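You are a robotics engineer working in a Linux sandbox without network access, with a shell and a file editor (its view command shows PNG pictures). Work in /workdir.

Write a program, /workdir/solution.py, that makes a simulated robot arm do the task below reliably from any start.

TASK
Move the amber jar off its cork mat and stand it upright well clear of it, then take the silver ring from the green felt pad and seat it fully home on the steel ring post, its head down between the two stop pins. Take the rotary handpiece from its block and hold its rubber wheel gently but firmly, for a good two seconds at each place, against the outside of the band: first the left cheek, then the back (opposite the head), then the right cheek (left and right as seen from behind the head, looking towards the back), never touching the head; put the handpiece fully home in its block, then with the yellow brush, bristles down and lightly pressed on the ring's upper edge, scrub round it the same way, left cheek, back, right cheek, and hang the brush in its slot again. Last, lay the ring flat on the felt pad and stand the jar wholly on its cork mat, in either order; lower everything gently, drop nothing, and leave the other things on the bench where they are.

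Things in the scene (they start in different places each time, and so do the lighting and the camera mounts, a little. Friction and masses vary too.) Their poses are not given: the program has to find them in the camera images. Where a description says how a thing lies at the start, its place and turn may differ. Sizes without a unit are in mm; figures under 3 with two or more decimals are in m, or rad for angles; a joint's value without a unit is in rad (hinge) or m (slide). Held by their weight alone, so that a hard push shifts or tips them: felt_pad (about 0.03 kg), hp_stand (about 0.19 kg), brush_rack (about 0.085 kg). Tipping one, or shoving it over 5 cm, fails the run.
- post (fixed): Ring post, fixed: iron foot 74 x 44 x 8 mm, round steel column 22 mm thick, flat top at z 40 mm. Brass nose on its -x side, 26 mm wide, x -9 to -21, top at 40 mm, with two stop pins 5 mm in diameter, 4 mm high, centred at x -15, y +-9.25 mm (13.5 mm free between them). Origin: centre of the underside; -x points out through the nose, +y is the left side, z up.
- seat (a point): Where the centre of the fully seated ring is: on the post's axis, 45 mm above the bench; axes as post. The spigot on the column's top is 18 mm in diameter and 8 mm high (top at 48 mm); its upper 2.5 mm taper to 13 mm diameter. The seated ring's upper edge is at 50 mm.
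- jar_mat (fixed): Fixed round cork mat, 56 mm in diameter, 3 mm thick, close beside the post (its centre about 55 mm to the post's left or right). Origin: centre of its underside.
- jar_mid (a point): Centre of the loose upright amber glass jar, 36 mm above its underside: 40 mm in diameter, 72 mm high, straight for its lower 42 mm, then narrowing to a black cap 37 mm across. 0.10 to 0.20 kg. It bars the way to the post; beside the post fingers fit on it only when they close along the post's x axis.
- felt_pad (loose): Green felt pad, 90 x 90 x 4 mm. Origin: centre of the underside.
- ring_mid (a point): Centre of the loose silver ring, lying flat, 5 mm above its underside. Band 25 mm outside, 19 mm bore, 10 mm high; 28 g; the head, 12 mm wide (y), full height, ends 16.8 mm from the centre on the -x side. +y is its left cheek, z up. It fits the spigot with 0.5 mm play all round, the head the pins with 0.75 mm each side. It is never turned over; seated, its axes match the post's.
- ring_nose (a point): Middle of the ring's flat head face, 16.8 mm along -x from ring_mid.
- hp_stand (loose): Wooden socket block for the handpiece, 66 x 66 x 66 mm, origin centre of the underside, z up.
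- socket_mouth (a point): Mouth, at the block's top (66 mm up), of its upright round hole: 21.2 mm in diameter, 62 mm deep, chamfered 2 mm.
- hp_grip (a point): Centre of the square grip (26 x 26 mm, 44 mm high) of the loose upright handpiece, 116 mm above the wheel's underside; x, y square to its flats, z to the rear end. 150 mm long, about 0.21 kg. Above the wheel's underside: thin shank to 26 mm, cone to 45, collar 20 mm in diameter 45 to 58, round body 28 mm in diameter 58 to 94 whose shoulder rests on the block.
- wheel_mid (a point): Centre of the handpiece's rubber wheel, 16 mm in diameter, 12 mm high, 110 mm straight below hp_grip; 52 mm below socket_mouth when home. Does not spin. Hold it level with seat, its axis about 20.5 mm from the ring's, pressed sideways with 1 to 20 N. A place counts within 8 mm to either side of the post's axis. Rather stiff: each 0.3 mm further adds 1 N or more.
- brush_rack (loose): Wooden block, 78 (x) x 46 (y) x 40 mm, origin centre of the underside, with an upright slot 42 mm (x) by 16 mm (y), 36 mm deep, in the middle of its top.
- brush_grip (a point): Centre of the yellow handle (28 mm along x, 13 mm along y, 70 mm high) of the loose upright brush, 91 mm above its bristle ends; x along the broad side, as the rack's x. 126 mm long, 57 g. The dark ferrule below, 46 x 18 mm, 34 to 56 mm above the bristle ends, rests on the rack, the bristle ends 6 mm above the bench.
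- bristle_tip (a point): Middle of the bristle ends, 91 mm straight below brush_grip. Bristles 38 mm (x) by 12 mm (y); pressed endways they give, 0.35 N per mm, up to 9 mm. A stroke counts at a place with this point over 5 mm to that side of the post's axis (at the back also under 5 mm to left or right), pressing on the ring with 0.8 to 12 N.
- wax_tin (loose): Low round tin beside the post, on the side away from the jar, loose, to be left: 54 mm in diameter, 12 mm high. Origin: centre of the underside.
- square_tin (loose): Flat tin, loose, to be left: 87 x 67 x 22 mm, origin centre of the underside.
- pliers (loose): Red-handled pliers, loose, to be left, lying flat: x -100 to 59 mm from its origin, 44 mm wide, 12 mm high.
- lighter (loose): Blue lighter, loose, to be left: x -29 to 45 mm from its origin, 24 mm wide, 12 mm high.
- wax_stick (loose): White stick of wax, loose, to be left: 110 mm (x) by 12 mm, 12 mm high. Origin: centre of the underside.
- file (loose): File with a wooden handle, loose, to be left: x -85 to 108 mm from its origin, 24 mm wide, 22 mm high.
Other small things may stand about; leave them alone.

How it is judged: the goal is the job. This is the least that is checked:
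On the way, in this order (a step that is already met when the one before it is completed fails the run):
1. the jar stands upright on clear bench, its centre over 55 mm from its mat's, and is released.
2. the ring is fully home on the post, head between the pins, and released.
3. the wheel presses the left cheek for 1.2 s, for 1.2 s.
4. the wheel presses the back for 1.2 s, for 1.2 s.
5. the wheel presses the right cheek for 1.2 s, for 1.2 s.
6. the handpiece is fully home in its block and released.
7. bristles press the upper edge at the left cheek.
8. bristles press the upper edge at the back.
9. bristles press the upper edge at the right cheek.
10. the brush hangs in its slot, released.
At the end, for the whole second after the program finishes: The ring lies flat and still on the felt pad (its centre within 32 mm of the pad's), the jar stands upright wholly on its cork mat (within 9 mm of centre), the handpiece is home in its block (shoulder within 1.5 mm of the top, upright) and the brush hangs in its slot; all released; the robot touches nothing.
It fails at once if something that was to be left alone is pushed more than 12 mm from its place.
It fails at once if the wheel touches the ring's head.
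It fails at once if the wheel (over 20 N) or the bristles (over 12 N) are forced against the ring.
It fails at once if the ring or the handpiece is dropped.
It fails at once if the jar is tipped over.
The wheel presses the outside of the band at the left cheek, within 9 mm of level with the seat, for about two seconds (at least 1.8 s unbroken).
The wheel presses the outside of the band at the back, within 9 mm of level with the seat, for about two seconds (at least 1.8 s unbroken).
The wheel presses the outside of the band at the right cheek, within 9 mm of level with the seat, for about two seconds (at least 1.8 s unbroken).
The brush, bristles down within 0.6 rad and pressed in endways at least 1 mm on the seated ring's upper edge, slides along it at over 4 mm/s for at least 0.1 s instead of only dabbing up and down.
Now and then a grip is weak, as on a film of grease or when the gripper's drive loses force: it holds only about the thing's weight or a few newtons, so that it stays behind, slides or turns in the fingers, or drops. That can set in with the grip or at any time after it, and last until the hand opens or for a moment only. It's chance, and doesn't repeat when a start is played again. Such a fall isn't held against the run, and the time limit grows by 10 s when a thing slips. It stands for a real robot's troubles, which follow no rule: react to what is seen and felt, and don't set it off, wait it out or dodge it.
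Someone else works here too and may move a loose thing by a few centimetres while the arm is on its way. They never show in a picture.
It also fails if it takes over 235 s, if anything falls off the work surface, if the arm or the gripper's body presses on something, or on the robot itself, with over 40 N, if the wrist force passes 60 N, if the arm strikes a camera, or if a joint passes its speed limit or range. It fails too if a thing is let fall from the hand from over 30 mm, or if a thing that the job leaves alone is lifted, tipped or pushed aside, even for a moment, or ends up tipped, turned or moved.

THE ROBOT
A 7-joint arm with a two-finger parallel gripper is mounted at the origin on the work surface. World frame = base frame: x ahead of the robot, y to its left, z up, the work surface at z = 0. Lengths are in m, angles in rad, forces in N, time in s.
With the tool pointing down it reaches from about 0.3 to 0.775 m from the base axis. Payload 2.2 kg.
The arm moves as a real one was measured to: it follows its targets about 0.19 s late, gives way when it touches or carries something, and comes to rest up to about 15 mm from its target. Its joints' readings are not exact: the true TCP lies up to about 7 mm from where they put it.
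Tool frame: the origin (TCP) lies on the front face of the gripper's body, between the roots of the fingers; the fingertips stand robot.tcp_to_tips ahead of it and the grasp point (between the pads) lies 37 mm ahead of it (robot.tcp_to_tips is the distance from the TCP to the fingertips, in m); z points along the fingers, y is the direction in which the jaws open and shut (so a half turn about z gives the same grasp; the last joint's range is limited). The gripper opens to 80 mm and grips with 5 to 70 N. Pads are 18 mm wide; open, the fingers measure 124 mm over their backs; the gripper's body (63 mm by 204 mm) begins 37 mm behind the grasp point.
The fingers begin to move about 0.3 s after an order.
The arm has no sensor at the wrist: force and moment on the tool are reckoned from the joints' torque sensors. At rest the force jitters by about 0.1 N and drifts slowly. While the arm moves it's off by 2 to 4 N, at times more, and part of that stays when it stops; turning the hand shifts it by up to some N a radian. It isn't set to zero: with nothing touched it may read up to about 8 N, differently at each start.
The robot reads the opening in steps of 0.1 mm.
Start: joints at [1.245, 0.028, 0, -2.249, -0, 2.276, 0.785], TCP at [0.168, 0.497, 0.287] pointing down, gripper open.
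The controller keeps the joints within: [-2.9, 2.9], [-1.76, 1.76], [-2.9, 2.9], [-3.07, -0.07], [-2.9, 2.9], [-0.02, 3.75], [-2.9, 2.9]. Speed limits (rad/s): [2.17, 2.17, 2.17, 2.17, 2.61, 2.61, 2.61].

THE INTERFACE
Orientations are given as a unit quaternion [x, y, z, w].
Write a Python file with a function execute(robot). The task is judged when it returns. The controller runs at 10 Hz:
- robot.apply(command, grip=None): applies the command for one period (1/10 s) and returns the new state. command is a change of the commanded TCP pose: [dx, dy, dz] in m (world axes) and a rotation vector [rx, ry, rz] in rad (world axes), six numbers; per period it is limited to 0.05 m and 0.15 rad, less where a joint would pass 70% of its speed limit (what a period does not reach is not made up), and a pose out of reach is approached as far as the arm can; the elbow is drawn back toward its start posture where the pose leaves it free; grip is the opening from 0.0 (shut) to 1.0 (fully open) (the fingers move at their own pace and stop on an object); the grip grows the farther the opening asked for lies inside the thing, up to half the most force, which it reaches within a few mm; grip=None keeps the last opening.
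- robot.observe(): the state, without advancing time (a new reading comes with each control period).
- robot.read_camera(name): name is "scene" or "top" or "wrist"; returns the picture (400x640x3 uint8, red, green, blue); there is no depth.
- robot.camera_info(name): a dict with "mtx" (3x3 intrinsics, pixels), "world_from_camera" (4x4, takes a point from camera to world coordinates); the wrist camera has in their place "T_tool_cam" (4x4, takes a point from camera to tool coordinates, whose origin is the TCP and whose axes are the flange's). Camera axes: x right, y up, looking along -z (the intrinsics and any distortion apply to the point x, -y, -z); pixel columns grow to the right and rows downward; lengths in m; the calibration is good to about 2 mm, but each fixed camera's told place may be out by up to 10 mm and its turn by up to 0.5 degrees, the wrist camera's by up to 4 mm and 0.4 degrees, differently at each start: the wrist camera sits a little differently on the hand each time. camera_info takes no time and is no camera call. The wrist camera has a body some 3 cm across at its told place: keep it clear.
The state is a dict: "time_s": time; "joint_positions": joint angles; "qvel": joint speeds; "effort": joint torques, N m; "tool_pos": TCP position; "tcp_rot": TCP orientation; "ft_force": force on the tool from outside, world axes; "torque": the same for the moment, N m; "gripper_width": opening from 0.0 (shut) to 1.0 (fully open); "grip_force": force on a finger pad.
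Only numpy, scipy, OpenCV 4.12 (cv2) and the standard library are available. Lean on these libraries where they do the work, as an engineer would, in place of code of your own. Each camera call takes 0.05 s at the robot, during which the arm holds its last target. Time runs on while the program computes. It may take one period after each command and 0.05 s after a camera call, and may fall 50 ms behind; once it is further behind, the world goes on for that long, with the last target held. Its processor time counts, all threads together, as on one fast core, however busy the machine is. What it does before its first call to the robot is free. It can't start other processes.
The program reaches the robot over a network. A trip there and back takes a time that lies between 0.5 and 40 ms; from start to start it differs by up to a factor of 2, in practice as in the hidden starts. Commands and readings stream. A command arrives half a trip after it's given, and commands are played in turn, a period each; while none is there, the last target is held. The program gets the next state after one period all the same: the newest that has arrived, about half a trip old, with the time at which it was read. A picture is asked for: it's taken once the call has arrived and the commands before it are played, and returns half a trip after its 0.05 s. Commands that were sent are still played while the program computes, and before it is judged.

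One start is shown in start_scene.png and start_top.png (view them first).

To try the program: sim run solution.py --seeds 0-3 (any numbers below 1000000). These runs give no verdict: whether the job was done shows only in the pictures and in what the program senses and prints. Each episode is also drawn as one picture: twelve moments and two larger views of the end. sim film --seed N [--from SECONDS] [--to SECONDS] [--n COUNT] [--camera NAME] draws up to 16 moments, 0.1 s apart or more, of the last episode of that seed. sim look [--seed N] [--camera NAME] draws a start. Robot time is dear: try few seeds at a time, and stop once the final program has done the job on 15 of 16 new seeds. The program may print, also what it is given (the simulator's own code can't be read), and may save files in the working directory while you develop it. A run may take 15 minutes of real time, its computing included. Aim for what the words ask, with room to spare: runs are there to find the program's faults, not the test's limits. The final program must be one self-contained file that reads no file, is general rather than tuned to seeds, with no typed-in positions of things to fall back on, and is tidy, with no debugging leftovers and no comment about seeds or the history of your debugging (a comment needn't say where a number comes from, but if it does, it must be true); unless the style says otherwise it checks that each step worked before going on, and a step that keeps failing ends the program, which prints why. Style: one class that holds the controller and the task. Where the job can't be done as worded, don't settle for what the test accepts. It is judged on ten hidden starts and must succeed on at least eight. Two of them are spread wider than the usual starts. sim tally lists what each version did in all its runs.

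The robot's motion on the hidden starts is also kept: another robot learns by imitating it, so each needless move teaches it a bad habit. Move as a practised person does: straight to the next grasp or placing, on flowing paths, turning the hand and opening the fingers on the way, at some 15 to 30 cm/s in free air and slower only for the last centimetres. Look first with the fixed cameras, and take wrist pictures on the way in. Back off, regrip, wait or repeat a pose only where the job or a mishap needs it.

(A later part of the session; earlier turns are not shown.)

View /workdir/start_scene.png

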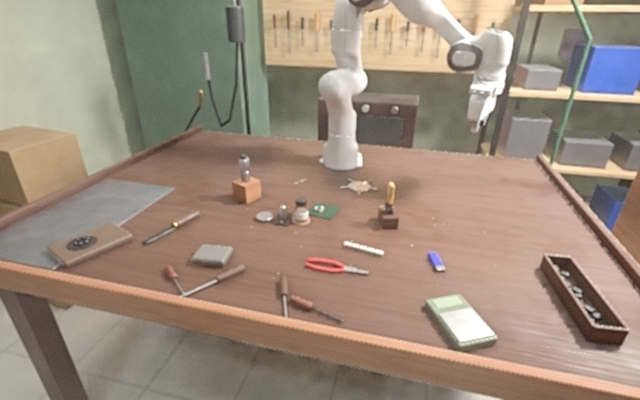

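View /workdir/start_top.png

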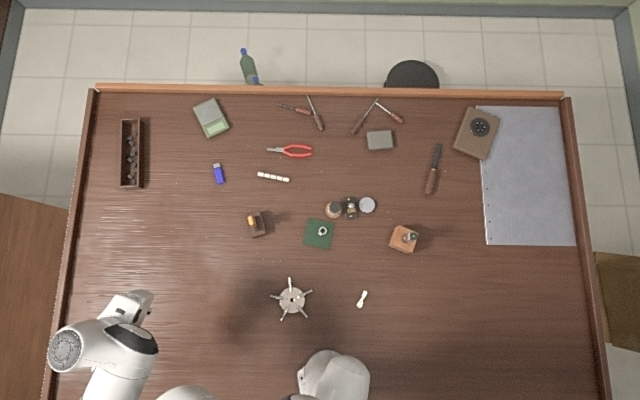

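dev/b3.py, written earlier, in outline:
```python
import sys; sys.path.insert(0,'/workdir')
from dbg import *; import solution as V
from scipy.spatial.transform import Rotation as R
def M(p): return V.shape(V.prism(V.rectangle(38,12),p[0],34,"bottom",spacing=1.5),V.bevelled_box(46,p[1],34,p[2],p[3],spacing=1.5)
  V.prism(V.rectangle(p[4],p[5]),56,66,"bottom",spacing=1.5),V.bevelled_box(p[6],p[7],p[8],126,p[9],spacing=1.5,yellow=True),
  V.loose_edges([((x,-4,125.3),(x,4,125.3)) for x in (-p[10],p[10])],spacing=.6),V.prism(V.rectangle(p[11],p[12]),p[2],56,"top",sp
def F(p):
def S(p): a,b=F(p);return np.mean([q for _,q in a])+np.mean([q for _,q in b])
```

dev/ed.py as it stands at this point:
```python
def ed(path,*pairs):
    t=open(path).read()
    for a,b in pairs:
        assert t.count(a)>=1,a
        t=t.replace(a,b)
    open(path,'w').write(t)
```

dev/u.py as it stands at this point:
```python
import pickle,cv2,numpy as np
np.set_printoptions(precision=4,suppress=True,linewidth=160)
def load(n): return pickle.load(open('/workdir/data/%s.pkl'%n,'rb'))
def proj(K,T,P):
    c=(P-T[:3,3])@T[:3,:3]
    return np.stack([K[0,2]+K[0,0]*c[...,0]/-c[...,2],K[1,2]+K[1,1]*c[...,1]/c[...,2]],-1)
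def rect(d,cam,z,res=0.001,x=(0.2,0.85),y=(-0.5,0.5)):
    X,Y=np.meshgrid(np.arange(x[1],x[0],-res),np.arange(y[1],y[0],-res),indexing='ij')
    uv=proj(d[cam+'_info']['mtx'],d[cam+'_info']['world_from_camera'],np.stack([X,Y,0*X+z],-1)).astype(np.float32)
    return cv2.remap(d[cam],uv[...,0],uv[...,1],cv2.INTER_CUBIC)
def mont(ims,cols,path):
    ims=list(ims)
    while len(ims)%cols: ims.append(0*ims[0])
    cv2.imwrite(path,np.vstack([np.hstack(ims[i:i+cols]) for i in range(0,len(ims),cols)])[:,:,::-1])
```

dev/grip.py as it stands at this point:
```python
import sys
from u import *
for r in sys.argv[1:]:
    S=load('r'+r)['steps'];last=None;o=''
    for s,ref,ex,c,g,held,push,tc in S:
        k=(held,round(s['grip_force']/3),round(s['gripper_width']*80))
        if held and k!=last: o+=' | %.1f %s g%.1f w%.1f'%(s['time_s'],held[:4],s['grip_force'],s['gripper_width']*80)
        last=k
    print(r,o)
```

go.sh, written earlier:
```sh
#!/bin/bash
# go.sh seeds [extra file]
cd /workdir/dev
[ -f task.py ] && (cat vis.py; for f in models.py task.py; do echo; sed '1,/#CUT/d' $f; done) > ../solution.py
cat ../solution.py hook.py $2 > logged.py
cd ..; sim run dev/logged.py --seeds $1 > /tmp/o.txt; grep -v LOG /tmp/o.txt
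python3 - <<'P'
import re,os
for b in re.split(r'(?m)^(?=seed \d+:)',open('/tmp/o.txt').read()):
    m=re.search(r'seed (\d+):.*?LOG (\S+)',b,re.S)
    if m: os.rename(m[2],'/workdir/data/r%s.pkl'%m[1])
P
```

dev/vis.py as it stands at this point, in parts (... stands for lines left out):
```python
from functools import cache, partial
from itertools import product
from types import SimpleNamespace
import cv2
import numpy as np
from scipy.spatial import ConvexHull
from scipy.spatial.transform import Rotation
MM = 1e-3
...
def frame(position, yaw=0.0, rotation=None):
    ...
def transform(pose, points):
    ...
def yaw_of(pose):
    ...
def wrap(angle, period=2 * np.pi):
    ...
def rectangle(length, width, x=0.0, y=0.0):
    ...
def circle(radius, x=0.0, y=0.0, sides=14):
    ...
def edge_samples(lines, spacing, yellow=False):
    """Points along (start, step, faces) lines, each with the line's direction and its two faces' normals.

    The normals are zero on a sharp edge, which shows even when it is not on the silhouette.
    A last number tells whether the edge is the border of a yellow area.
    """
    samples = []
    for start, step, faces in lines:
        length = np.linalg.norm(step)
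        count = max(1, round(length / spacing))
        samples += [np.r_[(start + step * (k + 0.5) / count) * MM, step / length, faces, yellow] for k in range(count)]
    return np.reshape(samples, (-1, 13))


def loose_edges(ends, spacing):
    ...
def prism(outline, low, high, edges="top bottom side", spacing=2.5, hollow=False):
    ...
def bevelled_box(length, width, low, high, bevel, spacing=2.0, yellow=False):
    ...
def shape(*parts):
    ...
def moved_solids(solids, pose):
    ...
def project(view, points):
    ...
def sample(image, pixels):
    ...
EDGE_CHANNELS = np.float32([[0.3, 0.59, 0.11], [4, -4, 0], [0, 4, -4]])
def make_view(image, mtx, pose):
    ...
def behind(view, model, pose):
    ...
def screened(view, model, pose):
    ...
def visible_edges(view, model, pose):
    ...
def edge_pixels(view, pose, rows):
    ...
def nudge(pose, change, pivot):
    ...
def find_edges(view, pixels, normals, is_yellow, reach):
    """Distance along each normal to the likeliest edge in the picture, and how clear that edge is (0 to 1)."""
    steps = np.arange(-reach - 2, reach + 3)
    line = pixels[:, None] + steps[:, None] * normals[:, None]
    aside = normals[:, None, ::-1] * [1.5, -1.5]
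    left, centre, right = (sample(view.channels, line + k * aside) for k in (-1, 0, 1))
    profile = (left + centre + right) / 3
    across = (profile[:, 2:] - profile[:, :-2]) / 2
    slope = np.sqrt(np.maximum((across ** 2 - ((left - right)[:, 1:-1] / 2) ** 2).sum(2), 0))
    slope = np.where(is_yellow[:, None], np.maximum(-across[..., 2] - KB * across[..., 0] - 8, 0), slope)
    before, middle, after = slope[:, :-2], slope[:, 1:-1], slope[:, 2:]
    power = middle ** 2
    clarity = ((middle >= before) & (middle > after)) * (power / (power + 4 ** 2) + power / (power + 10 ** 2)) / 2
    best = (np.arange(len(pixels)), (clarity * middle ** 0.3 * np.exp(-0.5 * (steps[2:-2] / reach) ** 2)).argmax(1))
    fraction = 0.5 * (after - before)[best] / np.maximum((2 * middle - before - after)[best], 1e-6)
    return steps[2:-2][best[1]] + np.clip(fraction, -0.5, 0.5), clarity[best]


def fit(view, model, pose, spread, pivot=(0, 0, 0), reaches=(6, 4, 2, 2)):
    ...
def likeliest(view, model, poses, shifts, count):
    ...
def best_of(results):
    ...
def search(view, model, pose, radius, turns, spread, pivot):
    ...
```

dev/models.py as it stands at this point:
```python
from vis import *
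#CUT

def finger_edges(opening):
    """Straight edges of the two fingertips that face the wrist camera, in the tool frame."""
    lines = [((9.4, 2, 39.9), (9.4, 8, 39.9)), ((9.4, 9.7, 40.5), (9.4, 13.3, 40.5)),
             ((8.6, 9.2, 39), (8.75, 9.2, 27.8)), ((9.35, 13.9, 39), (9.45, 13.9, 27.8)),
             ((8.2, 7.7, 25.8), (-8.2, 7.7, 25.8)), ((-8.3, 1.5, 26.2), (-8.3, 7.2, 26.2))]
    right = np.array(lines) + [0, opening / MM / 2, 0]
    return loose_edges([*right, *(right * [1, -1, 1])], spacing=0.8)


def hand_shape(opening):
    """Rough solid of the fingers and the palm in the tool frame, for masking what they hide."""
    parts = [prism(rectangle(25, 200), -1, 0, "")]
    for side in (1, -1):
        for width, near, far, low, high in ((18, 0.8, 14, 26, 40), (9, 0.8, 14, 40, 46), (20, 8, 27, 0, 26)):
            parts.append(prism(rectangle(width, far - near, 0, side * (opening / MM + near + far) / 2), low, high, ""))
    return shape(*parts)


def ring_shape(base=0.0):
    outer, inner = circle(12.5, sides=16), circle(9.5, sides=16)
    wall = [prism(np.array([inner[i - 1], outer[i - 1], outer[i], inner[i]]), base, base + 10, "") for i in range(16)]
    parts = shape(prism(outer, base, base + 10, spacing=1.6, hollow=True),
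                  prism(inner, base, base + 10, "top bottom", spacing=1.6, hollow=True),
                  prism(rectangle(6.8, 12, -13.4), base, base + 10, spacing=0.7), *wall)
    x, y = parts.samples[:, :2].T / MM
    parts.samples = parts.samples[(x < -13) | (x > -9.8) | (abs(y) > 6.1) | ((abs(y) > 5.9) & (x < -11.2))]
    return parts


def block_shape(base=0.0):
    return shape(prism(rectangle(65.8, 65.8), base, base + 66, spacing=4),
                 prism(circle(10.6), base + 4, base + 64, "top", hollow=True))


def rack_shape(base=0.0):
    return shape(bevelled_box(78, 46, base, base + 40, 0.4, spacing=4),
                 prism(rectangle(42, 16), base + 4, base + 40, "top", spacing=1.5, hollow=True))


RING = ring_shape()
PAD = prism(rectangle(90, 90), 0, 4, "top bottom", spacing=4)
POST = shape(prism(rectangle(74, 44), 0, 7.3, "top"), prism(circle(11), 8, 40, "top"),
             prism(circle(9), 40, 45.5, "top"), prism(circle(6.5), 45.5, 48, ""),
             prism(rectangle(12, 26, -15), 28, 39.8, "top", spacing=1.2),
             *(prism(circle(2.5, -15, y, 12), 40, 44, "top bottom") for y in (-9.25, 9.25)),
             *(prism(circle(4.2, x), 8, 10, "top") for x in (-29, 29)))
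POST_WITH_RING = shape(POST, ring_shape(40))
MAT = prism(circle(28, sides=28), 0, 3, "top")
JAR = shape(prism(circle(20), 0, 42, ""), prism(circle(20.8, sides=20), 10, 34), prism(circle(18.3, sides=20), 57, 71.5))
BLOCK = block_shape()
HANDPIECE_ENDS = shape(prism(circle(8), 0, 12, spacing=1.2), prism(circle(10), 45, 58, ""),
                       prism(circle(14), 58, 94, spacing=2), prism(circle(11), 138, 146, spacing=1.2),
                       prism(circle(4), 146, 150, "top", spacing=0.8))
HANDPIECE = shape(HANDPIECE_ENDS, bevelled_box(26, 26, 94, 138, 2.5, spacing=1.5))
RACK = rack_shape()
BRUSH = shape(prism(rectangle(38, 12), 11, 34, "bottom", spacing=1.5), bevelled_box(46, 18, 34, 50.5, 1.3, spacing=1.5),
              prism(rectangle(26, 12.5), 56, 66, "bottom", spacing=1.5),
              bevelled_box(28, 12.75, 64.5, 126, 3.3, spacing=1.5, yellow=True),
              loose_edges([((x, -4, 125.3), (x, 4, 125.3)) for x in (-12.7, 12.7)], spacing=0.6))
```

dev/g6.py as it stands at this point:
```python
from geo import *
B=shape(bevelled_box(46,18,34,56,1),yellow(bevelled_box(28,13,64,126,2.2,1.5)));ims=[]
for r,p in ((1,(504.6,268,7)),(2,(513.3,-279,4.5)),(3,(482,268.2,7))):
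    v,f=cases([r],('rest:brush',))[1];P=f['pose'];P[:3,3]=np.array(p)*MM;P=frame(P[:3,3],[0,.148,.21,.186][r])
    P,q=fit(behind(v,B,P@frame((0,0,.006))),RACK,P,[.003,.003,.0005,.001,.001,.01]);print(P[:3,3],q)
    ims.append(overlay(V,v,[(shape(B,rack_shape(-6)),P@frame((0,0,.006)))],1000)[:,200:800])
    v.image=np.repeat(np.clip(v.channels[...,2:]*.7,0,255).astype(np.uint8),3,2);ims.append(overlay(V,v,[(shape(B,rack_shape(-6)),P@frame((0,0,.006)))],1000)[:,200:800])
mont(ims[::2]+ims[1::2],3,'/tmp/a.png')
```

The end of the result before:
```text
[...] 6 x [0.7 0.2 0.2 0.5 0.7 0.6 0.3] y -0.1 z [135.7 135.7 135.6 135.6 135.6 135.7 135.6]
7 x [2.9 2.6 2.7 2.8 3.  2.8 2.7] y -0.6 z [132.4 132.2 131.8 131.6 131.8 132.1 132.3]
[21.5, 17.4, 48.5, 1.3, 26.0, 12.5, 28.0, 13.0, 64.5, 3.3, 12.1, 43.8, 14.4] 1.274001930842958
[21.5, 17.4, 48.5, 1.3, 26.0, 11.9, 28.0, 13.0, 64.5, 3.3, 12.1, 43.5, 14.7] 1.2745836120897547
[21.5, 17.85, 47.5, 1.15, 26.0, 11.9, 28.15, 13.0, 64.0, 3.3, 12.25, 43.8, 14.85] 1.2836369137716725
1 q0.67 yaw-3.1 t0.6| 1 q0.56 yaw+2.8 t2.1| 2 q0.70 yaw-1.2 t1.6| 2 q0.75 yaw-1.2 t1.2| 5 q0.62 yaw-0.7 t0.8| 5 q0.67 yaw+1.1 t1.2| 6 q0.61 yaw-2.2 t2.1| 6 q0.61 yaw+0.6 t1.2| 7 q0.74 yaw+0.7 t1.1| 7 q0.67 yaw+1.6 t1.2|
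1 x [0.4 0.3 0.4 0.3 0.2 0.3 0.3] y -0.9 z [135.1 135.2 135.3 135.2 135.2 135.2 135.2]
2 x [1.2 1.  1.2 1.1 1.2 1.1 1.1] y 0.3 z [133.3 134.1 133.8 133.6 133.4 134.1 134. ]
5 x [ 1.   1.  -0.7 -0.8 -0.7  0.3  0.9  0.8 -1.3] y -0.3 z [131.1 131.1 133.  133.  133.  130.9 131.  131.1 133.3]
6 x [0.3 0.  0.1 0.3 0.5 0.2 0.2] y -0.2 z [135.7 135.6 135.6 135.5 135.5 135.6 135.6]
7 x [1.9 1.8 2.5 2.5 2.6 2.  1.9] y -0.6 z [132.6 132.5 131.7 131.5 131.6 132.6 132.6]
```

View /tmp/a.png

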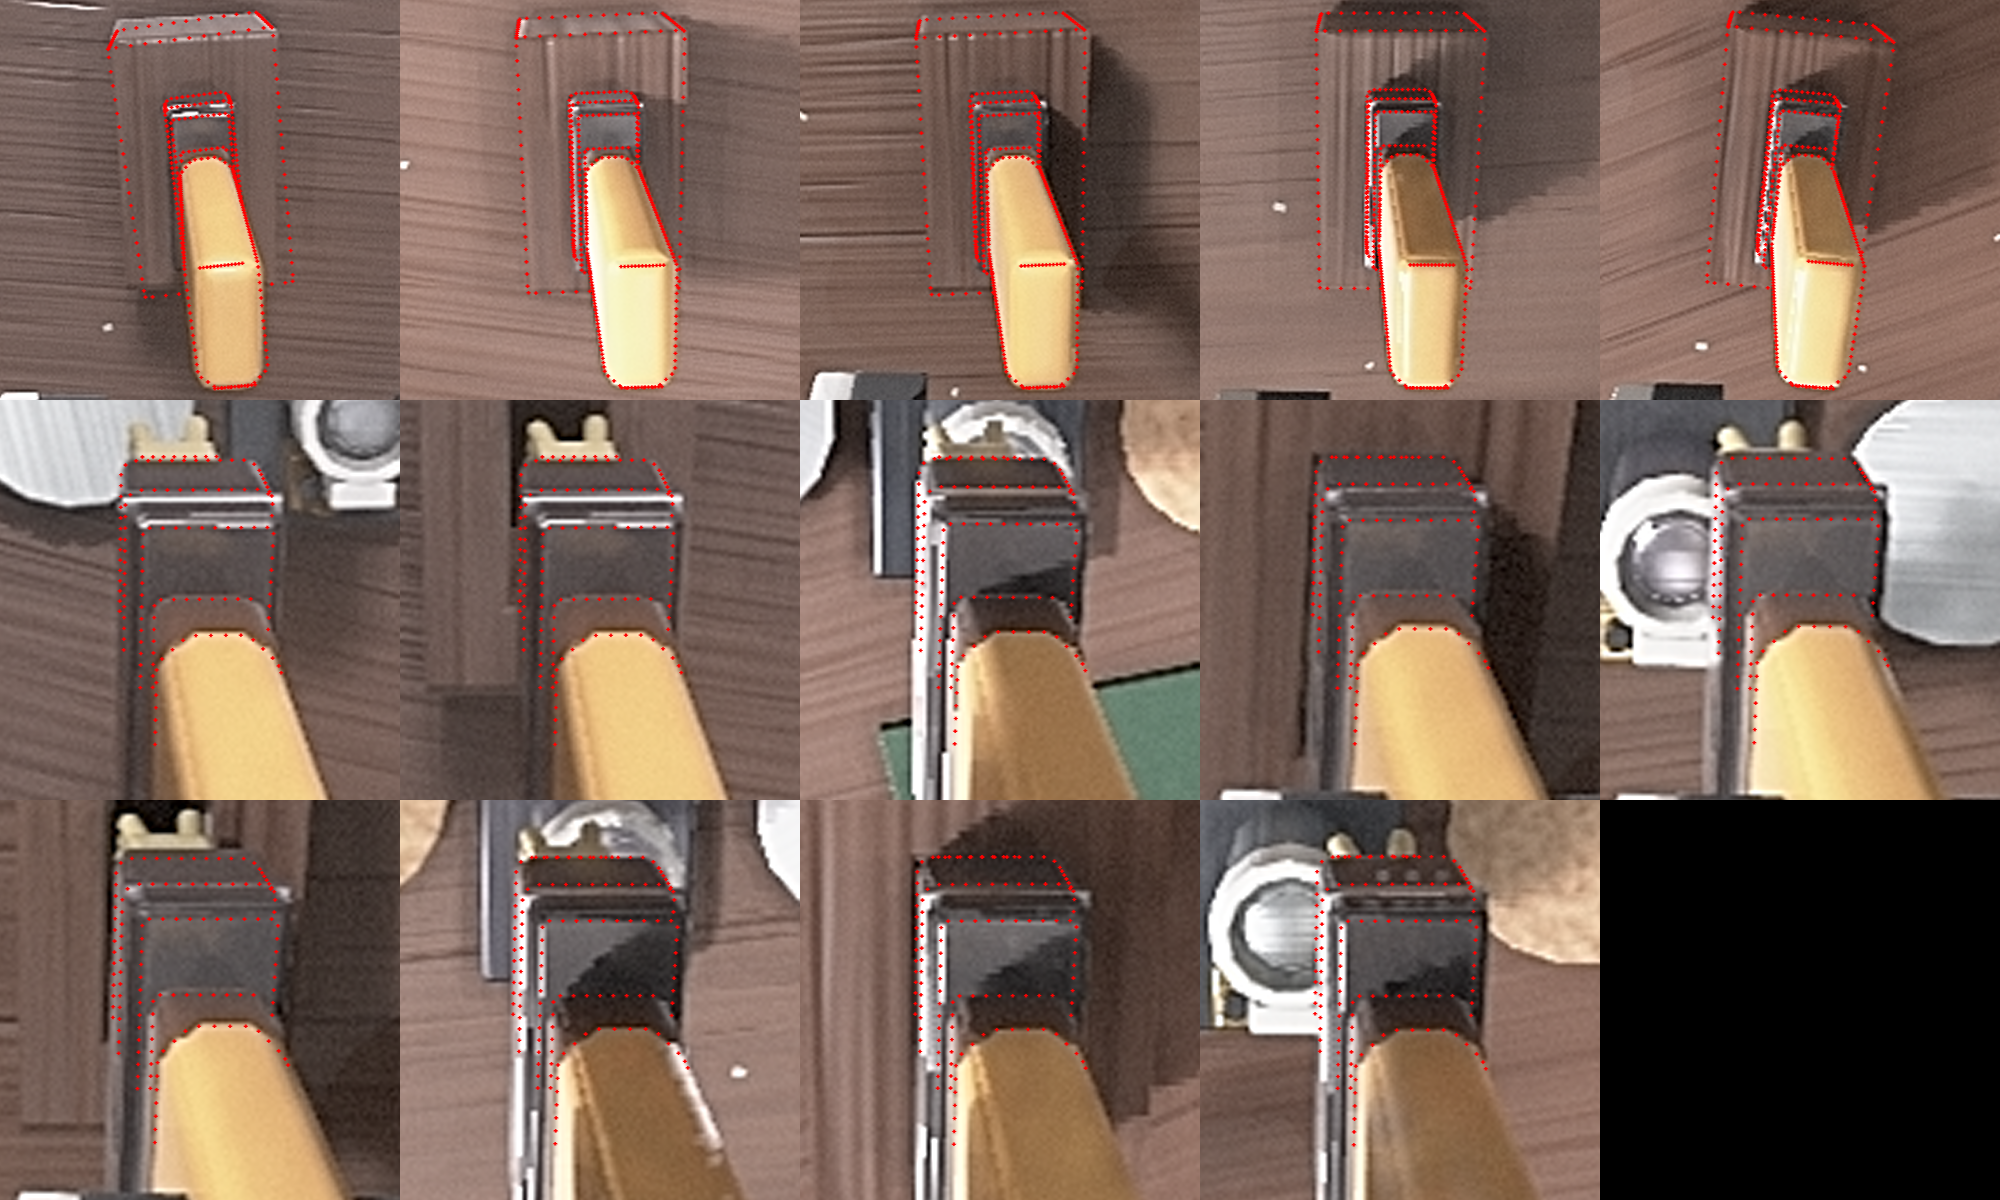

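```bash
cd /workdir/dev; cat > b4.py <<'E'
from b3 import *
from types import SimpleNamespace as N
for p in ([17,18,50.5,1.3,26,12.5,28,13,64.3,3.3,12.25,43.8,15],[17,18.6,49.5,1.3,26,12.5,28,13,64.3,3.3,12.25,43.8,15],[33,18,50,1.3,26,12.5,28,13,64.3,3.3,12.25,43.8,15]):
  V.THINGS['brush'].model=M(np.array(p));print(p,S(np.array(p)))
  for r in '12567':
    C=[c for c in Ch if c[0]==r];o=N(held='brush',in_hand=np.linalg.inv(C[0][3])@C[0][2]);H=[]
    for c in C: V.RingPolisher.measure_grip(o,c[1],c[3]);H.append(o.in_hand[:3,3]*1e3)
    H=np.array(H);print(r,H[:,0],H[:,2])
E
python3 b4.py; cat arm.py tune2.py
```

```text
[17, 18, 50.5, 1.3, 26, 12.5, 28, 13, 64.3, 3.3, 12.25, 43.8, 15] 1.261823273188087
1 [0.7 0.7 0.8 0.7 0.7 0.7 0.7] [134.9 134.9 135.  135.  135.  135.  135. ]
2 [1.4 1.2 1.4 1.3 1.8 1.3 1.4] [133.2 133.9 133.7 133.5 133.3 133.8 133.8]
5 [1.2 1.  1.7 1.6 1.6 0.3 0.9 0.9 0.9] [130.8 130.7 130.4 130.4 130.5 130.5 130.6 130.8 130.6]
6 [ 0.6 -0.1  0.1  0.6  0.8  0.1  0.3] [135.4 135.4 135.5 135.5 135.5 135.5 135.5]
7 [2.2 2.1 2.4 3.  2.9 2.2 2.2] [132.6 132.5 131.9 131.6 131.7 132.5 132.6]
[17, 18.6, 49.5, 1.3, 26, 12.5, 28, 13, 64.3, 3.3, 12.25, 43.8, 15] 1.2623241926982076
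1 [0.6 0.6 0.6 0.7 0.7 0.6 0.6] [135.  134.9 135.  135.  135.  135.  135. ]
2 [1.4 1.2 1.5 1.5 1.5 1.3 1.4] [133.  133.9 133.7 133.5 133.3 133.9 133.8]
5 [1.3 1.1 1.7 1.6 1.6 0.1 0.9 1.  1. ] [130.8 130.7 130.4 130.4 130.5 130.5 130.6 130.8 130.7]
6 [0.6 0.1 0.2 0.6 0.8 0.4 0.4] [135.4 135.4 135.5 135.4 135.4 135.4 135.5]
7 [2.3 2.2 2.5 2.9 2.7 2.3 2.2] [132.6 132.6 131.9 131.6 131.8 132.5 132.5]
[33, 18, 50, 1.3, 26, 12.5, 28, 13, 64.3, 3.3, 12.25, 43.8, 15] 1.2714321067063508
1 [0.7 0.7 0.8 0.7 0.7 0.7 0.7] [135.  134.9 135.  135.  135.  135.  135. ]
2 [1.4 1.2 1.4 1.4 1.7 1.3 1.3] [133.1 133.8 133.7 133.5 133.3 133.8 133.8]
5 [1.3 1.1 1.7 1.6 1.6 0.5 1.  1.  1. ] [130.8 130.7 130.4 130.4 130.5 130.6 130.7 130.8 130.6]
6 [0.6 0.1 0.2 0.7 0.9 0.4 0.3] [135.4 135.4 135.5 135.5 135.4 135.5 135.5]
7 [2.3 2.2 2.5 3.  3.1 2.3 2.2] [132.6 132.5 131.9 131.6 131.7 132.5 132.6]
"""Offline stand-in for the arm, fitted to logged motion."""
from u import *; from kin import *
TT=np.eye(4);TT[:3,:3]=R.from_euler('z',-np.pi/4).as_matrix();TT[2,3]=.173
def fk(q): return frames(q)[-1]@TT
MS=[4.97,.647,3.23,3.59,1.23,1.67,1.6]; CM=np.array([[0,0,-.048],[0,-.029,0],[.028,.039,-.067],[-.053,.104,.027],[-.012,.041,-.038],[.06,-.014,-.01],[.005,0,.1]]); IN=[.01,.02,.03,.025,.025,.004,.007]
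def mass(q):
    F=np.array(frames(q));M=np.eye(7)*.1
    for i in range(7):
        c=F[i,:3,:3]@CM[i]+F[i,:3,3]; Jw=F[:,:3,2].T*(np.arange(7)<=i); Jv=np.cross(Jw.T,c-F[:,:3,3]).T
        M+=MS[i]*Jv.T@Jv+IN[i]*Jw.T@Jw
    return M
Kq=np.array([40,30,50,25,35,25,10.]);Dq=np.array([4,6,5,5,3,2,1.])
class Arm:
    def __init__(s,q,f=(.55,1.25,.5,.77,.3,.45,.25),load=1.3,kx=400,ds=1,delay=.05,g=.1,ms=1):
        s.q=q.copy();s.qd=q.copy();s.v=np.zeros(7);s.f=np.array(f);s.load=load;s.kx=kx;s.ds=ds;s.delay=delay;s.g=g;s.t=0;s.ms=ms
    def observe(s):
        T=fk(s.q);return dict(time_s=s.t,joint_positions=s.q.copy(),qvel=s.v.copy(),tool_pos=T[:3,3],tcp_rot=R.from_matrix(T[:3,:3]).as_quat(),ft_force=np.zeros(3),torque=np.zeros(3),gripper_width=1.,grip_force=0.)
    def apply(s,c,grip=None):
        old=s.qd.copy();T=fk(s.qd);p=T[:3,3]+c[:3];r=R.from_rotvec(c[3:])*R.from_matrix(T[:3,:3])
        for it in range(3):
            T=fk(s.qd);J=jac(s.qd,T[:3,3]);Ji=np.linalg.pinv(J)
            s.qd=s.qd+Ji@np.r_[p-T[:3,3],(r*R.from_matrix(T[:3,:3]).inv()).as_rotvec()]-(it==0)*s.g*(np.eye(7)-Ji@J)[:,2]*s.qd[2]
        J=jac(s.q,(frames(s.q)[-1]@[0,0,.107,1])[:3]);M=mass(s.q)*s.ms
        K=J.T@np.diag([s.kx]*3+[15]*3)@J+np.diag(Kq);D=s.ds*(J.T@np.diag([37]*3+[2]*3)@J+np.diag(Dq));h=.01
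        A=M+h*D
        for k in range(10):
            w=np.clip((k+1)-s.delay/h,0,1)
            b=M@s.v+h*(K@(old+(s.qd-old)*w-s.q)-J[2]*s.load);v=s.v
            for it in range(8):
                for i in range(7):
                    x=b[i]-A[i]@v+A[i,i]*v[i]; fi=h*s.f[i]; v[i]=(x-fi if x>fi else x+fi if x<-fi else 0)/A[i,i]
            s.q=s.q+h*v
        s.t+=.1
        return s.observe()
if __name__=='__main__':
    from scipy.optimize import least_squares
    from multiprocessing import Pool
    log,pics=load('p1')
    def res(x):
        a=Arm(log[0][2]['joint_positions'],x[:7],x[7],x[8]*400,x[9],x[10]*.1,x[11]*.1,x[12]);o=a.observe();cp=o['tool_pos'];cr=R.from_quat(o['tcp_rot']);out=[]
        for p,q,s in log:
            o=a.apply(np.r_[p-cp,(R.from_quat(q)*cr.inv()).as_rotvec()]);cp=p;cr=R.from_quat(q)
            out.append(np.r_[o['tool_pos']-s['tool_pos'],.2*(R.from_quat(o['tcp_rot'])*R.from_quat(s['tcp_rot']).inv()).as_rotvec(),.02*(o['joint_positions']-s['joint_positions'])[2]]*1e3)
        return np.ravel(out)
    x=np.array([.55,1.25,.5,.77,.3,.45,.25,1.3,1,1,.5,1,1])
    print(res(x).reshape(-1,7).std(0))
    with Pool(4) as P:
        def jj(x):
            r=P.map(res,[x]+[x+.02*e for e in np.eye(len(x))]);return (np.array(r[1:])-r[0]).T/.02
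        r=least_squares(res,x,jj,max_nfev=12)
    print(r.x,r.fun.reshape(-1,7).std(0))
from arm import *
from multiprocessing import Pool
X=np.load('arm.npy');F=X[:7]
class Arm2(Arm):
    def __init__(s,q,x): Arm.__init__(s,q);s.x=x;s.Q=[q.copy()]*3
    def apply(s,c,grip=None):
        T=fk(s.qd);p=T[:3,3]+c[:3];r=cv2.Rodrigues(c[3:])[0]@T[:3,:3]
        for it in range(2):
            T=fk(s.qd);J=jac(s.qd,T[:3,3]);Ji=np.linalg.pinv(J)
            s.qd=s.qd+Ji@np.r_[p-T[:3,3],R.from_matrix(r@T[:3,:3].T).as_rotvec()]-(it==0)*.1*(np.eye(7)-Ji@J)[:,2]*s.qd[2]
        Q=s.Q=s.Q[-3:]+[s.qd];f0,f1=s.x[:7],s.x[7:14];ld,kx,kr,dx,dr,dq,dl,ramp,ms,arm,v0=s.x[14:]
        J=jac(s.q,(frames(s.q)[-1]@[0,0,.107,1])[:3]);M=(mass(s.q)-.1*np.eye(7))*ms+.1*arm*np.eye(7);h=.0125
        K=J.T@np.diag([400*kx]*3+[15*kr]*3)@J+np.diag(Kq);A=M+h*(J.T@np.diag([37*dx]*3+[2*dr]*3)@J+np.diag(Dq*dq+f1/(.1*v0)));v=s.v
        for k in range(8):
            qd=Q[0]+sum((Q[3-j]-Q[2-j])*min(1,max(0,((k+.5)/8+j-dl)/ramp+.5)) for j in range(3));b=M@v+h*(K@(qd-s.q)-J[2]*ld)
            for it in range(8):
                for i in range(7):
                    x=b[i]-A[i]@v+A[i,i]*v[i];fi=h*f0[i];v[i]=(x-fi if x>fi else x+fi if x<-fi else 0)/A[i,i]
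            s.q=s.q+h*v
        s.t+=.1;return s.observe()
log,pics=load('p1')
def rot(x): return R.from_euler('xz',[np.pi,x[5]])
def run(P,seed,show=False):
    ao,ae,lam,dl,ki,kp,lead,a,a2,ka,nl,kd=P
    rg=np.random.default_rng(seed);x=X.copy();x[:7]*=rg.uniform(.75,1.2,7);x[14]+=rg.uniform(-1,1);x[20]=rg.uniform(1.1,1.5)
    A=Arm2(log[55][2]['joint_positions'],x);al=np.array([ao,ae]*4)[:7]
    s=A.observe();cp=s['tool_pos'];cr=R.from_quat(s['tcp_rot']);ref=np.r_[cp,0,0,-.3];ex=ref.copy();u=np.zeros(7);b=np.zeros(6);cost=[];rough=[];po=np.zeros(6);dp=np.zeros(6);ep=0
    prev=ref.copy()
    for rep in range(2):
      g=np.r_[rg.uniform(.4,.62),rg.uniform(-.25,.25),.2,0,0,rg.uniform(-.6,.6)]
      for d,n,w in ((g-ref,16,.05),(np.r_[rg.normal(0,.004,2),-.05,0,0,0],8,.3),(np.zeros(6),3,.6),(np.r_[rg.normal(0,.0015,2),-.005,0,0,.02],5,1),(np.r_[0,0,-.02,0,0,0],10,1),(np.zeros(6),10,1.5),(np.r_[0,0,.08,0,0,0],11,.4)):
        r0=ref.copy()
        for i in range(1,n+1):
            t=i/n;new=r0+d*t*t*(3-2*t);dr=new-ref
            q=s['joint_positions'];J=jac(q,s['tool_pos']);Ji=np.linalg.pinv(J);Jf=jac(q,s['tool_pos']+[0,0,.066]);K=Jf.T@np.diag([400]*3+[15]*3)@Jf+np.diag(Kq)
            e=np.r_[ex[:3]-s['tool_pos'],(rot(ex)*R.from_quat(s['tcp_rot']).inv()).as_rotvec()]
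            v=Ji@(dr+lam*e)+nl*.1*(s['qvel']-Ji@J@s['qvel']);u+=(np.sign(v)-u)*np.clip(abs(v)/(dl*1e-3),0,1)
            c=2*np.array([1e-3]*3+[4e-3]*3)
            b+=ki*np.clip(e,-c,c)/(1+(np.linalg.norm((ref-ex)[:3])/.01)**2)
            off=J@np.linalg.solve(K,al*F*u+J[2]*1.3)+b+kp*e+kd*(e-ep);ep=e
            rough.append(np.sum(((off-po)*[1,1,1,.15,.15,.15])**2)*1e6);po=off.copy();off+=lead*dr+ka*(dr-dp)*[1,1,1,0,0,0];dp=dr
            p=new[:3]+off[:3];r=R.from_rotvec(off[3:])*rot(new)
            s=A.apply(np.r_[p-cp,(r*cr.inv()).as_rotvec()]);cp,cr=p,r
            prev+=min(a2,1)*(ref-prev);ex+=a*(prev-ex);ref=new
            cost.append(w*(e*[1,1,.5,.12,.12,.04]*1e3))
    return np.sqrt(np.mean(np.sum(np.square(cost),1))),np.sqrt(np.mean(rough))
def ev(P): return np.mean([run(P,s) for s in range(8)],0)
if __name__=='__main__':
    m=np.log([.7,.8,.15,5,.08,.2,.15,.6,.75,.9,.5,.3]);sd=np.array([.25,.15,.5,.4,.4,.6,.5,.12,.12,.4,.7,.7]);rg=np.random.default_rng(0)
    print(ev([1.25,.9,.3,5.6,.13,.5,.135,.615,.845,1.2,0,0]),ev(np.exp(m)))
    with Pool(4) as pl:
        for it in range(14):
            Y=m+sd*rg.normal(size=(32,len(m)));c=np.array(pl.map(ev,np.exp(Y)));o=np.argsort(c@[1,.15])[:8]
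            m=Y[o].mean(0);sd=.7*sd+.3*Y[o].std(0);print(c[o].mean(0),np.exp(m).round(3),flush=True)
```

```bash
cd /workdir/dev; python3 - <<'E'
from ed import ed
ed('vis.py',('KB * across','2.5 * across'),('KB=2.5\n',''),('border of a yellow area','border of a bright yellow area'))
ed('models.py',('''prism(rectangle(38, 12), 11, 34, "bottom", spacing=1.5), bevelled_box(46, 18, 34, 50.5, 1.3, spacing=1.5),
''','''prism(rectangle(38, 12), 0, 34, ""), bevelled_box(46, 18, 34, 50, 1.3, spacing=1.5),
              prism(rectangle(43.8, 15), 50, 56, "top", spacing=1.5),
'''),('28, 12.75, 64.5','28, 13, 64.3'),('(-12.7, 12.7)','(-12.25, 12.25)'))
E
cat > pl.py <<'E'
import sys
from u import *
W=2000;ims=[]
for r in sys.argv[1:]:
    S=load('r'+r)['steps'];t=np.array([s[0]['time_s'] for s in S]);e=np.array([s[2][:3]-s[0]['tool_pos'] for s in S])*1e3
    P=np.array([s[0]['tool_pos'] for s in S]);v=np.r_[0,np.linalg.norm(np.diff(P,axis=0),axis=1)/np.diff(t)]
    im=np.full((400,W,3),255,np.uint8);x=t/max(84,t[-1])*W
    for y in (50,100,150,390,290): cv2.line(im,(0,y),(W,y),(200,200,200))
    for k in range(0,int(t[-1]),5): cv2.putText(im,str(k),(int(k/max(84,t[-1])*W),205),0,.4,(0,0,0))
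    for k,c in enumerate([(255,0,0),(0,160,0),(0,0,255)]): cv2.polylines(im,[np.c_[x,100-10*e[:,k]].astype(np.int32)],0,c,1,cv2.LINE_AA)
    cv2.polylines(im,[np.c_[x,390-500*v].astype(np.int32)],0,(0,0,0),1,cv2.LINE_AA);ims.append(im);print(r,e.std(0),v.max())
mont(ims,1,'/tmp/a.png')
E
python3 pl.py 2 5 6 7
```

View /tmp/a.png

```text
2 [2.3196 1.4532 1.7016] 0.32034191964655023
5 [2.4558 1.4119 1.6635] 0.3353892766789872
6 [1.8504 1.4587 1.4231] 0.3211569915210607
7 [2.0359 1.4214 1.5753] 0.3219215196175764
```

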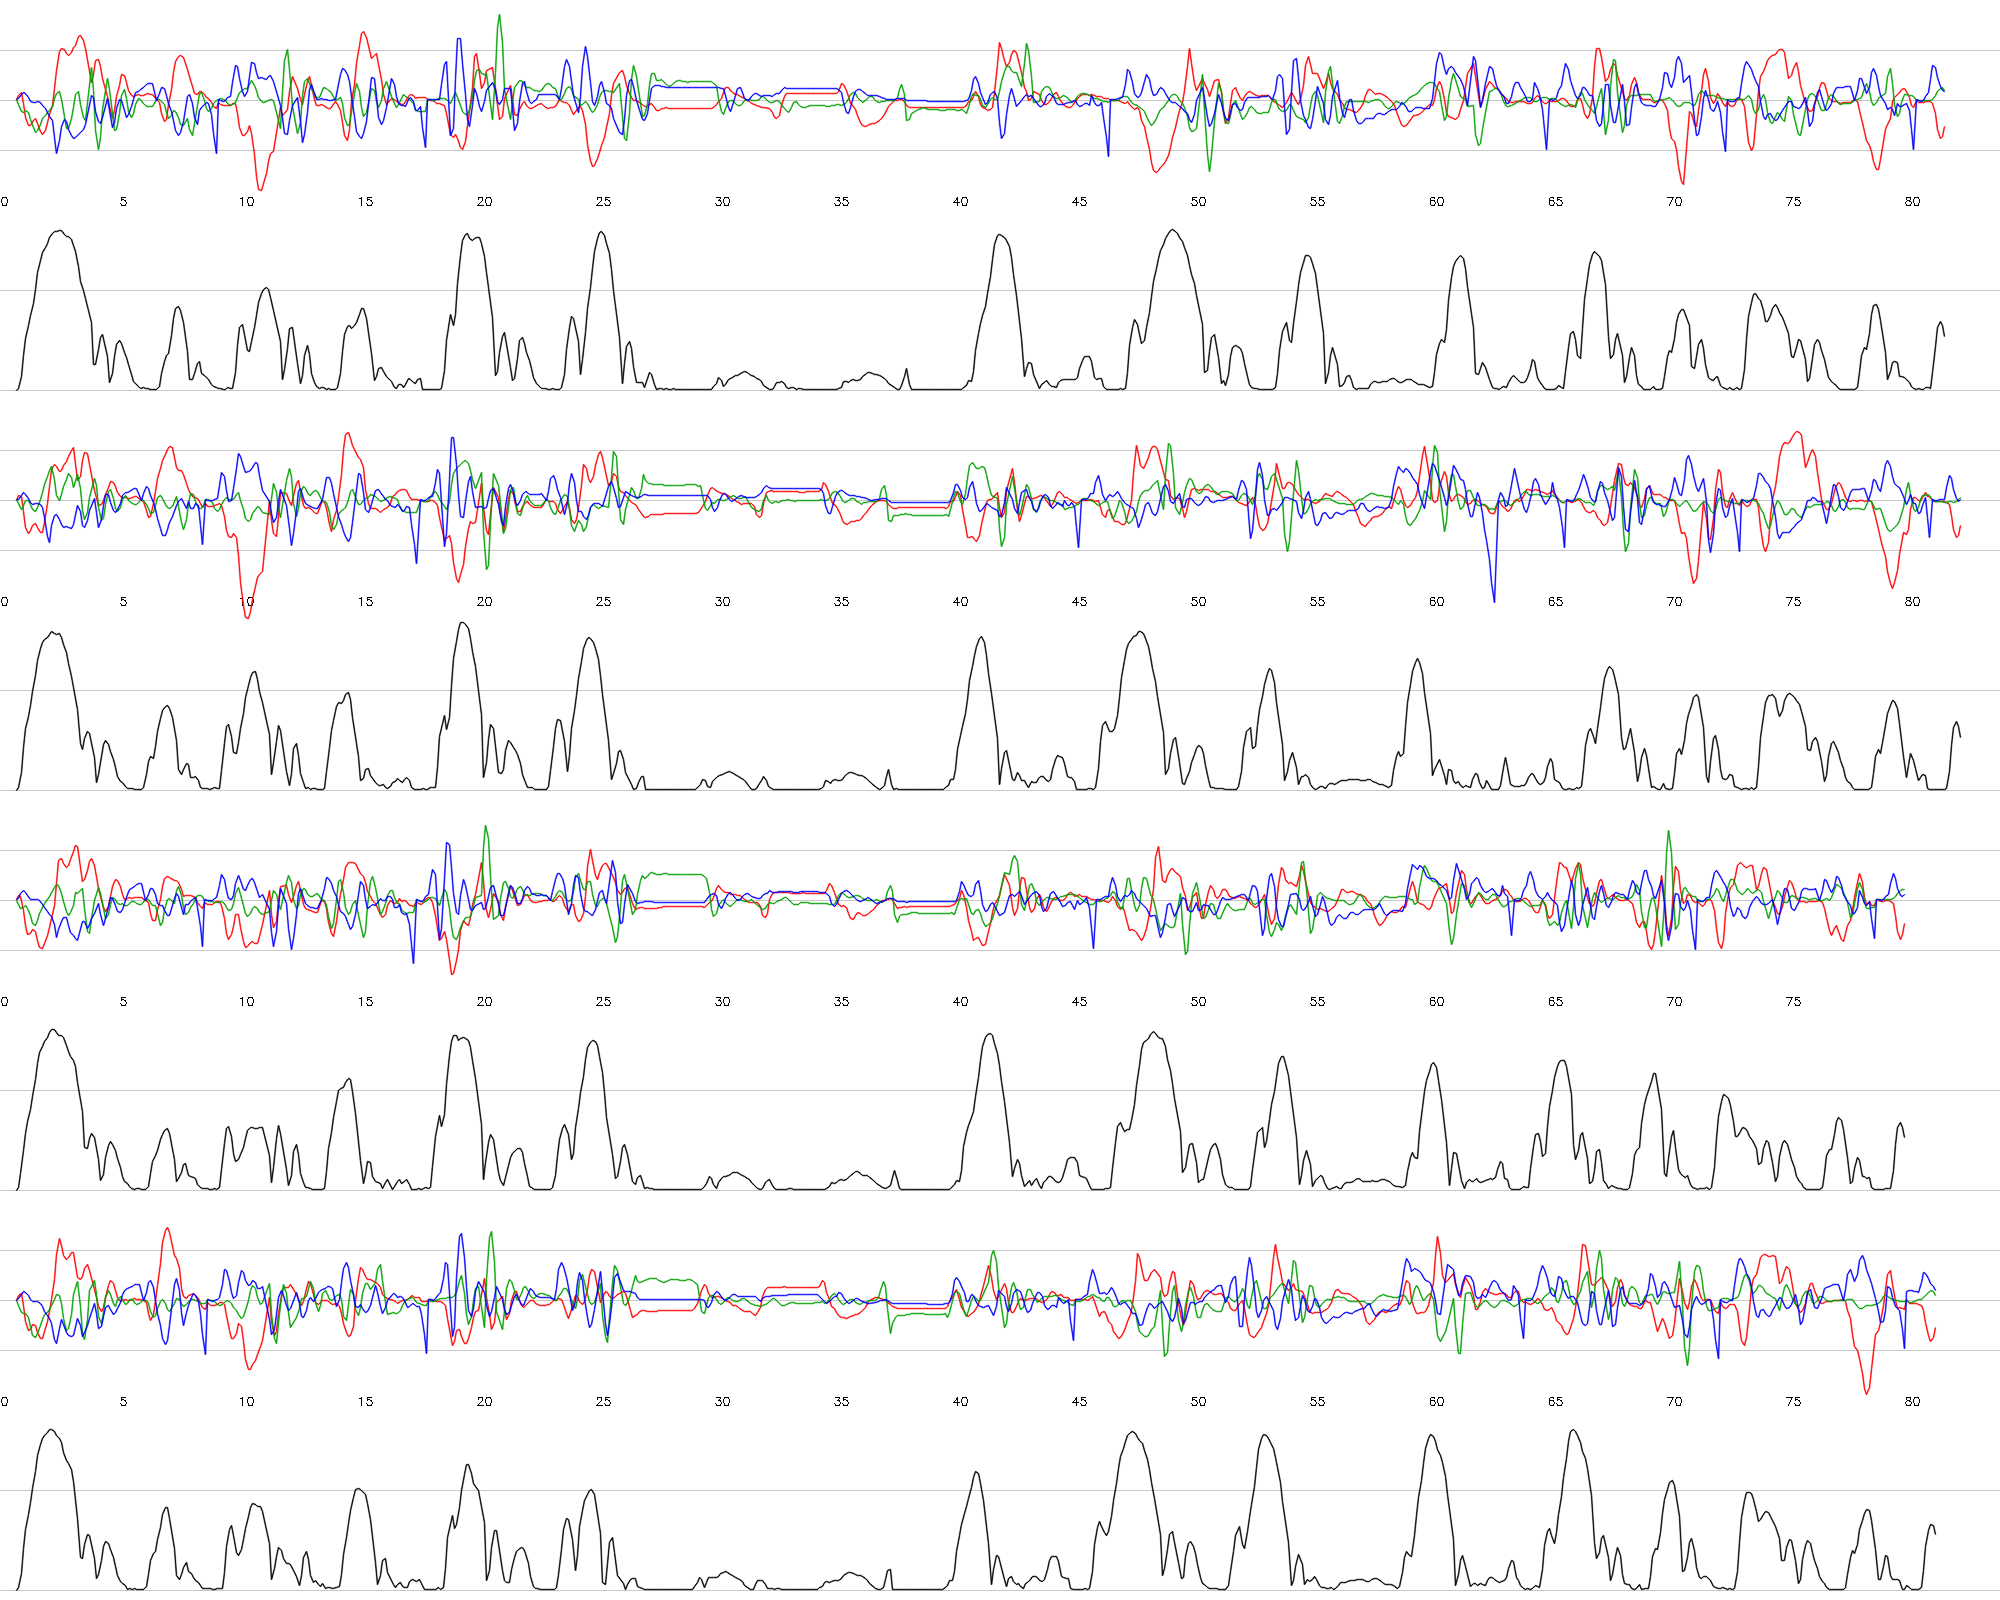

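```bash
cd /workdir/dev; ./go.sh 8-15; python3 grip.py 8 9 10 11 12 13 14 15
```

```text
undefined set() unused {'total'}
seed 8: ran (84.83 s, 1.59 s of it while the program computed)
  peaks (forces smoothed over 0.04 s; joint_speed as a share of its limit): {'wrist_N': 11.2, 'joint_speed': 0.47}
  printed:
    [83.4] The job is done.
    jar@9 -0.9 | ring@19 -0.4 | hand@46 +0.1 | brus@63 +24.2 | brus@66 -0.3 | ring@74 -0.9 | jar@82 -0.6
seed 9: ran (89.77 s, 1.53 s of it while the program computed)
  peaks (forces smoothed over 0.04 s; joint_speed as a share of its limit): {'wrist_N': 11.19, 'joint_speed': 0.46}
  printed:
    [80.3] Trying again: the jar slipped out of the fingers.
    [88.4] The job is done.
    jar@8 +1.8 | ring@17 +3.7 | hand@48 +0.3 | brus@66 +0.0 | ring@74 -2.5 | jar@87 +0.4
seed 10: ran (83.09 s, 1.51 s of it while the program computed)
  peaks (forces smoothed over 0.04 s; joint_speed as a share of its limit): {'wrist_N': 10.08, 'joint_speed': 0.51}
  printed:
    [81.7] The job is done.
    jar@9 +2.8 | ring@18 +1.5 | hand@47 -1.1 | brus@65 +0.1 | ring@72 -1.5 | jar@80 +1.7
seed 11: stopped at 113.53 s: the program stopped with an error, or used up its computing time (113.53 s, 1.72 s of it while the program computed)
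  peaks (forces smoothed over 0.04 s; joint_speed as a share of its limit): {'wrist_N': 10.57, 'joint_speed': 0.47}
  printed:
    Traceback (most recent call last):
      File "/workdir/dev/logged.py", line 1174, in execute
    OSError: [Errno 27] File too large
    [73.0] Trying again: the brush does not go home.
    [85.5] Trying again: the brush does not go home.
    [113.5] The job is done.
    jar@8 -1.0 | ring@17 +0.3 | hand@45 -0.3 | brus@63 +24.6 | brus@65 +24.6 | brus@68 +24.6 | brus@70 +24.7 | brus@73 +24.7 | brus@75 +24.6 | brus@78 +24.6 | brus@80 +24.8 | brus@83 +24.7 | brus@85 +24.7 | brus@88 +24.7 | brus@91 +24.8 | brus@93 +24.8 | brus@97 -0.0 | ring@104 +0.5 | jar@112 -0.3
seed 12: ran (80.6 s, 0.96 s of it while the program computed)
  peaks (forces smoothed over 0.04 s; joint_speed as a share of its limit): {'wrist_N': 8.84, 'joint_speed': 0.52}
  printed:
    [79.2] The job is done.
    jar@8 +0.9 | ring@17 -1.9 | hand@44 -1.0 | brus@62 -0.3 | ring@70 -1.4 | jar@78 +1.3
seed 13: ran (87.28 s, 1.28 s of it while the program computed)
  peaks (forces smoothed over 0.04 s; joint_speed as a share of its limit): {'wrist_N': 15.53, 'joint_speed': 0.55}
  printed:
    [13.8] Trying again: the ring slipped out of the fingers.
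    [85.9] The job is done.
    jar@8 +1.0 | ring@21 +0.8 | hand@49 +0.1 | brus@69 -0.1 | ring@77 -0.7 | jar@85 +0.9
seed 14: ran (80.99 s, 1.41 s of it while the program computed)
  peaks (forces smoothed over 0.04 s; joint_speed as a share of its limit): {'wrist_N': 9.36, 'joint_speed': 0.49}
  printed:
    [79.6] The job is done.
    jar@8 +0.7 | ring@18 -0.1 | hand@46 +0.9 | brus@62 -0.2 | ring@70 -1.4 | jar@78 +0.3
seed 15: ran (85.53 s, 1.53 s of it while the program computed)
  peaks (forces smoothed over 0.04 s; joint_speed as a share of its limit): {'wrist_N': 8.52, 'joint_speed': 0.47}
  printed:
    [13.7] Trying again: the ring slipped out of the fingers.
    [84.1] The job is done.
    jar@8 +0.5 | ring@21 -1.4 | hand@49 -0.0 | brus@67 -0.2 | ring@75 -0.8 | jar@83 +1.0
seed 8 drawn, picture: /workdir/pics/film_42_8.png
seed 9 drawn, picture: /workdir/pics/film_42_9.png
seed 10 drawn, picture: /workdir/pics/film_42_10.png
seed 11 drawn, picture: /workdir/pics/film_42_11.png
seed 12 drawn, picture: /workdir/pics/film_42_12.png
seed 13 drawn, picture: /workdir/pics/film_42_13.png
seed 14 drawn, picture: /workdir/pics/film_42_14.png
seed 15 drawn, picture: /workdir/pics/film_42_15.png
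8 run
8  | 5.9 jar g35.0 w38.8 | 15.0 ring g35.0 w23.3 | 24.4 hand g35.0 w25.6 | 52.2 brus g34.8 w12.7 | 70.7 ring g35.0 w23.1 | 79.3 jar g35.0 w38.7
9  | 6.3 jar g3.1 w39.2 | 6.7 jar g3.1 w36.4 | 6.9 jar g35.0 w35.8 | 13.8 ring g35.0 w23.3 | 25.1 hand g34.9 w25.6 | 54.4 brus g35.0 w12.7 | 71.3 ring g35.0 w23.3 | 79.6 jar g3.3 w39.2 | 79.9 jar g2.9 w37.4 | 80.0 jar g3.2 w36.4 | 80.2 jar g0.0 w24.0 | 80.3 jar g0.0 w5.3 | 84.5 jar g35.0 w38.8
10  | 6.7 jar g35.0 w38.7 | 14.2 ring g35.0 w23.3 | 24.3 hand g15.4 w25.7 | 24.5 hand g35.0 w25.6 | 53.8 brus g34.8 w12.7 | 69.6 ring g35.0 w23.3 | 77.9 jar g35.0 w38.7
Traceback (most recent call last):
  File "/workdir/dev/grip.py", line 4, in <module>
    S=load('r'+r)['steps'];last=None;o=''
      ~~~~^^^^^^^
  File "/workdir/dev/u.py", line 3, in load
    def load(n): return pickle.load(open('/workdir/data/%s.pkl'%n,'rb'))
                                    ~~~~^^^^^^^^^^^^^^^^^^^^^^^^^^^^^^^
FileNotFoundError: [Errno 2] No such file or directory: '/workdir/data/r11.pkl'
```

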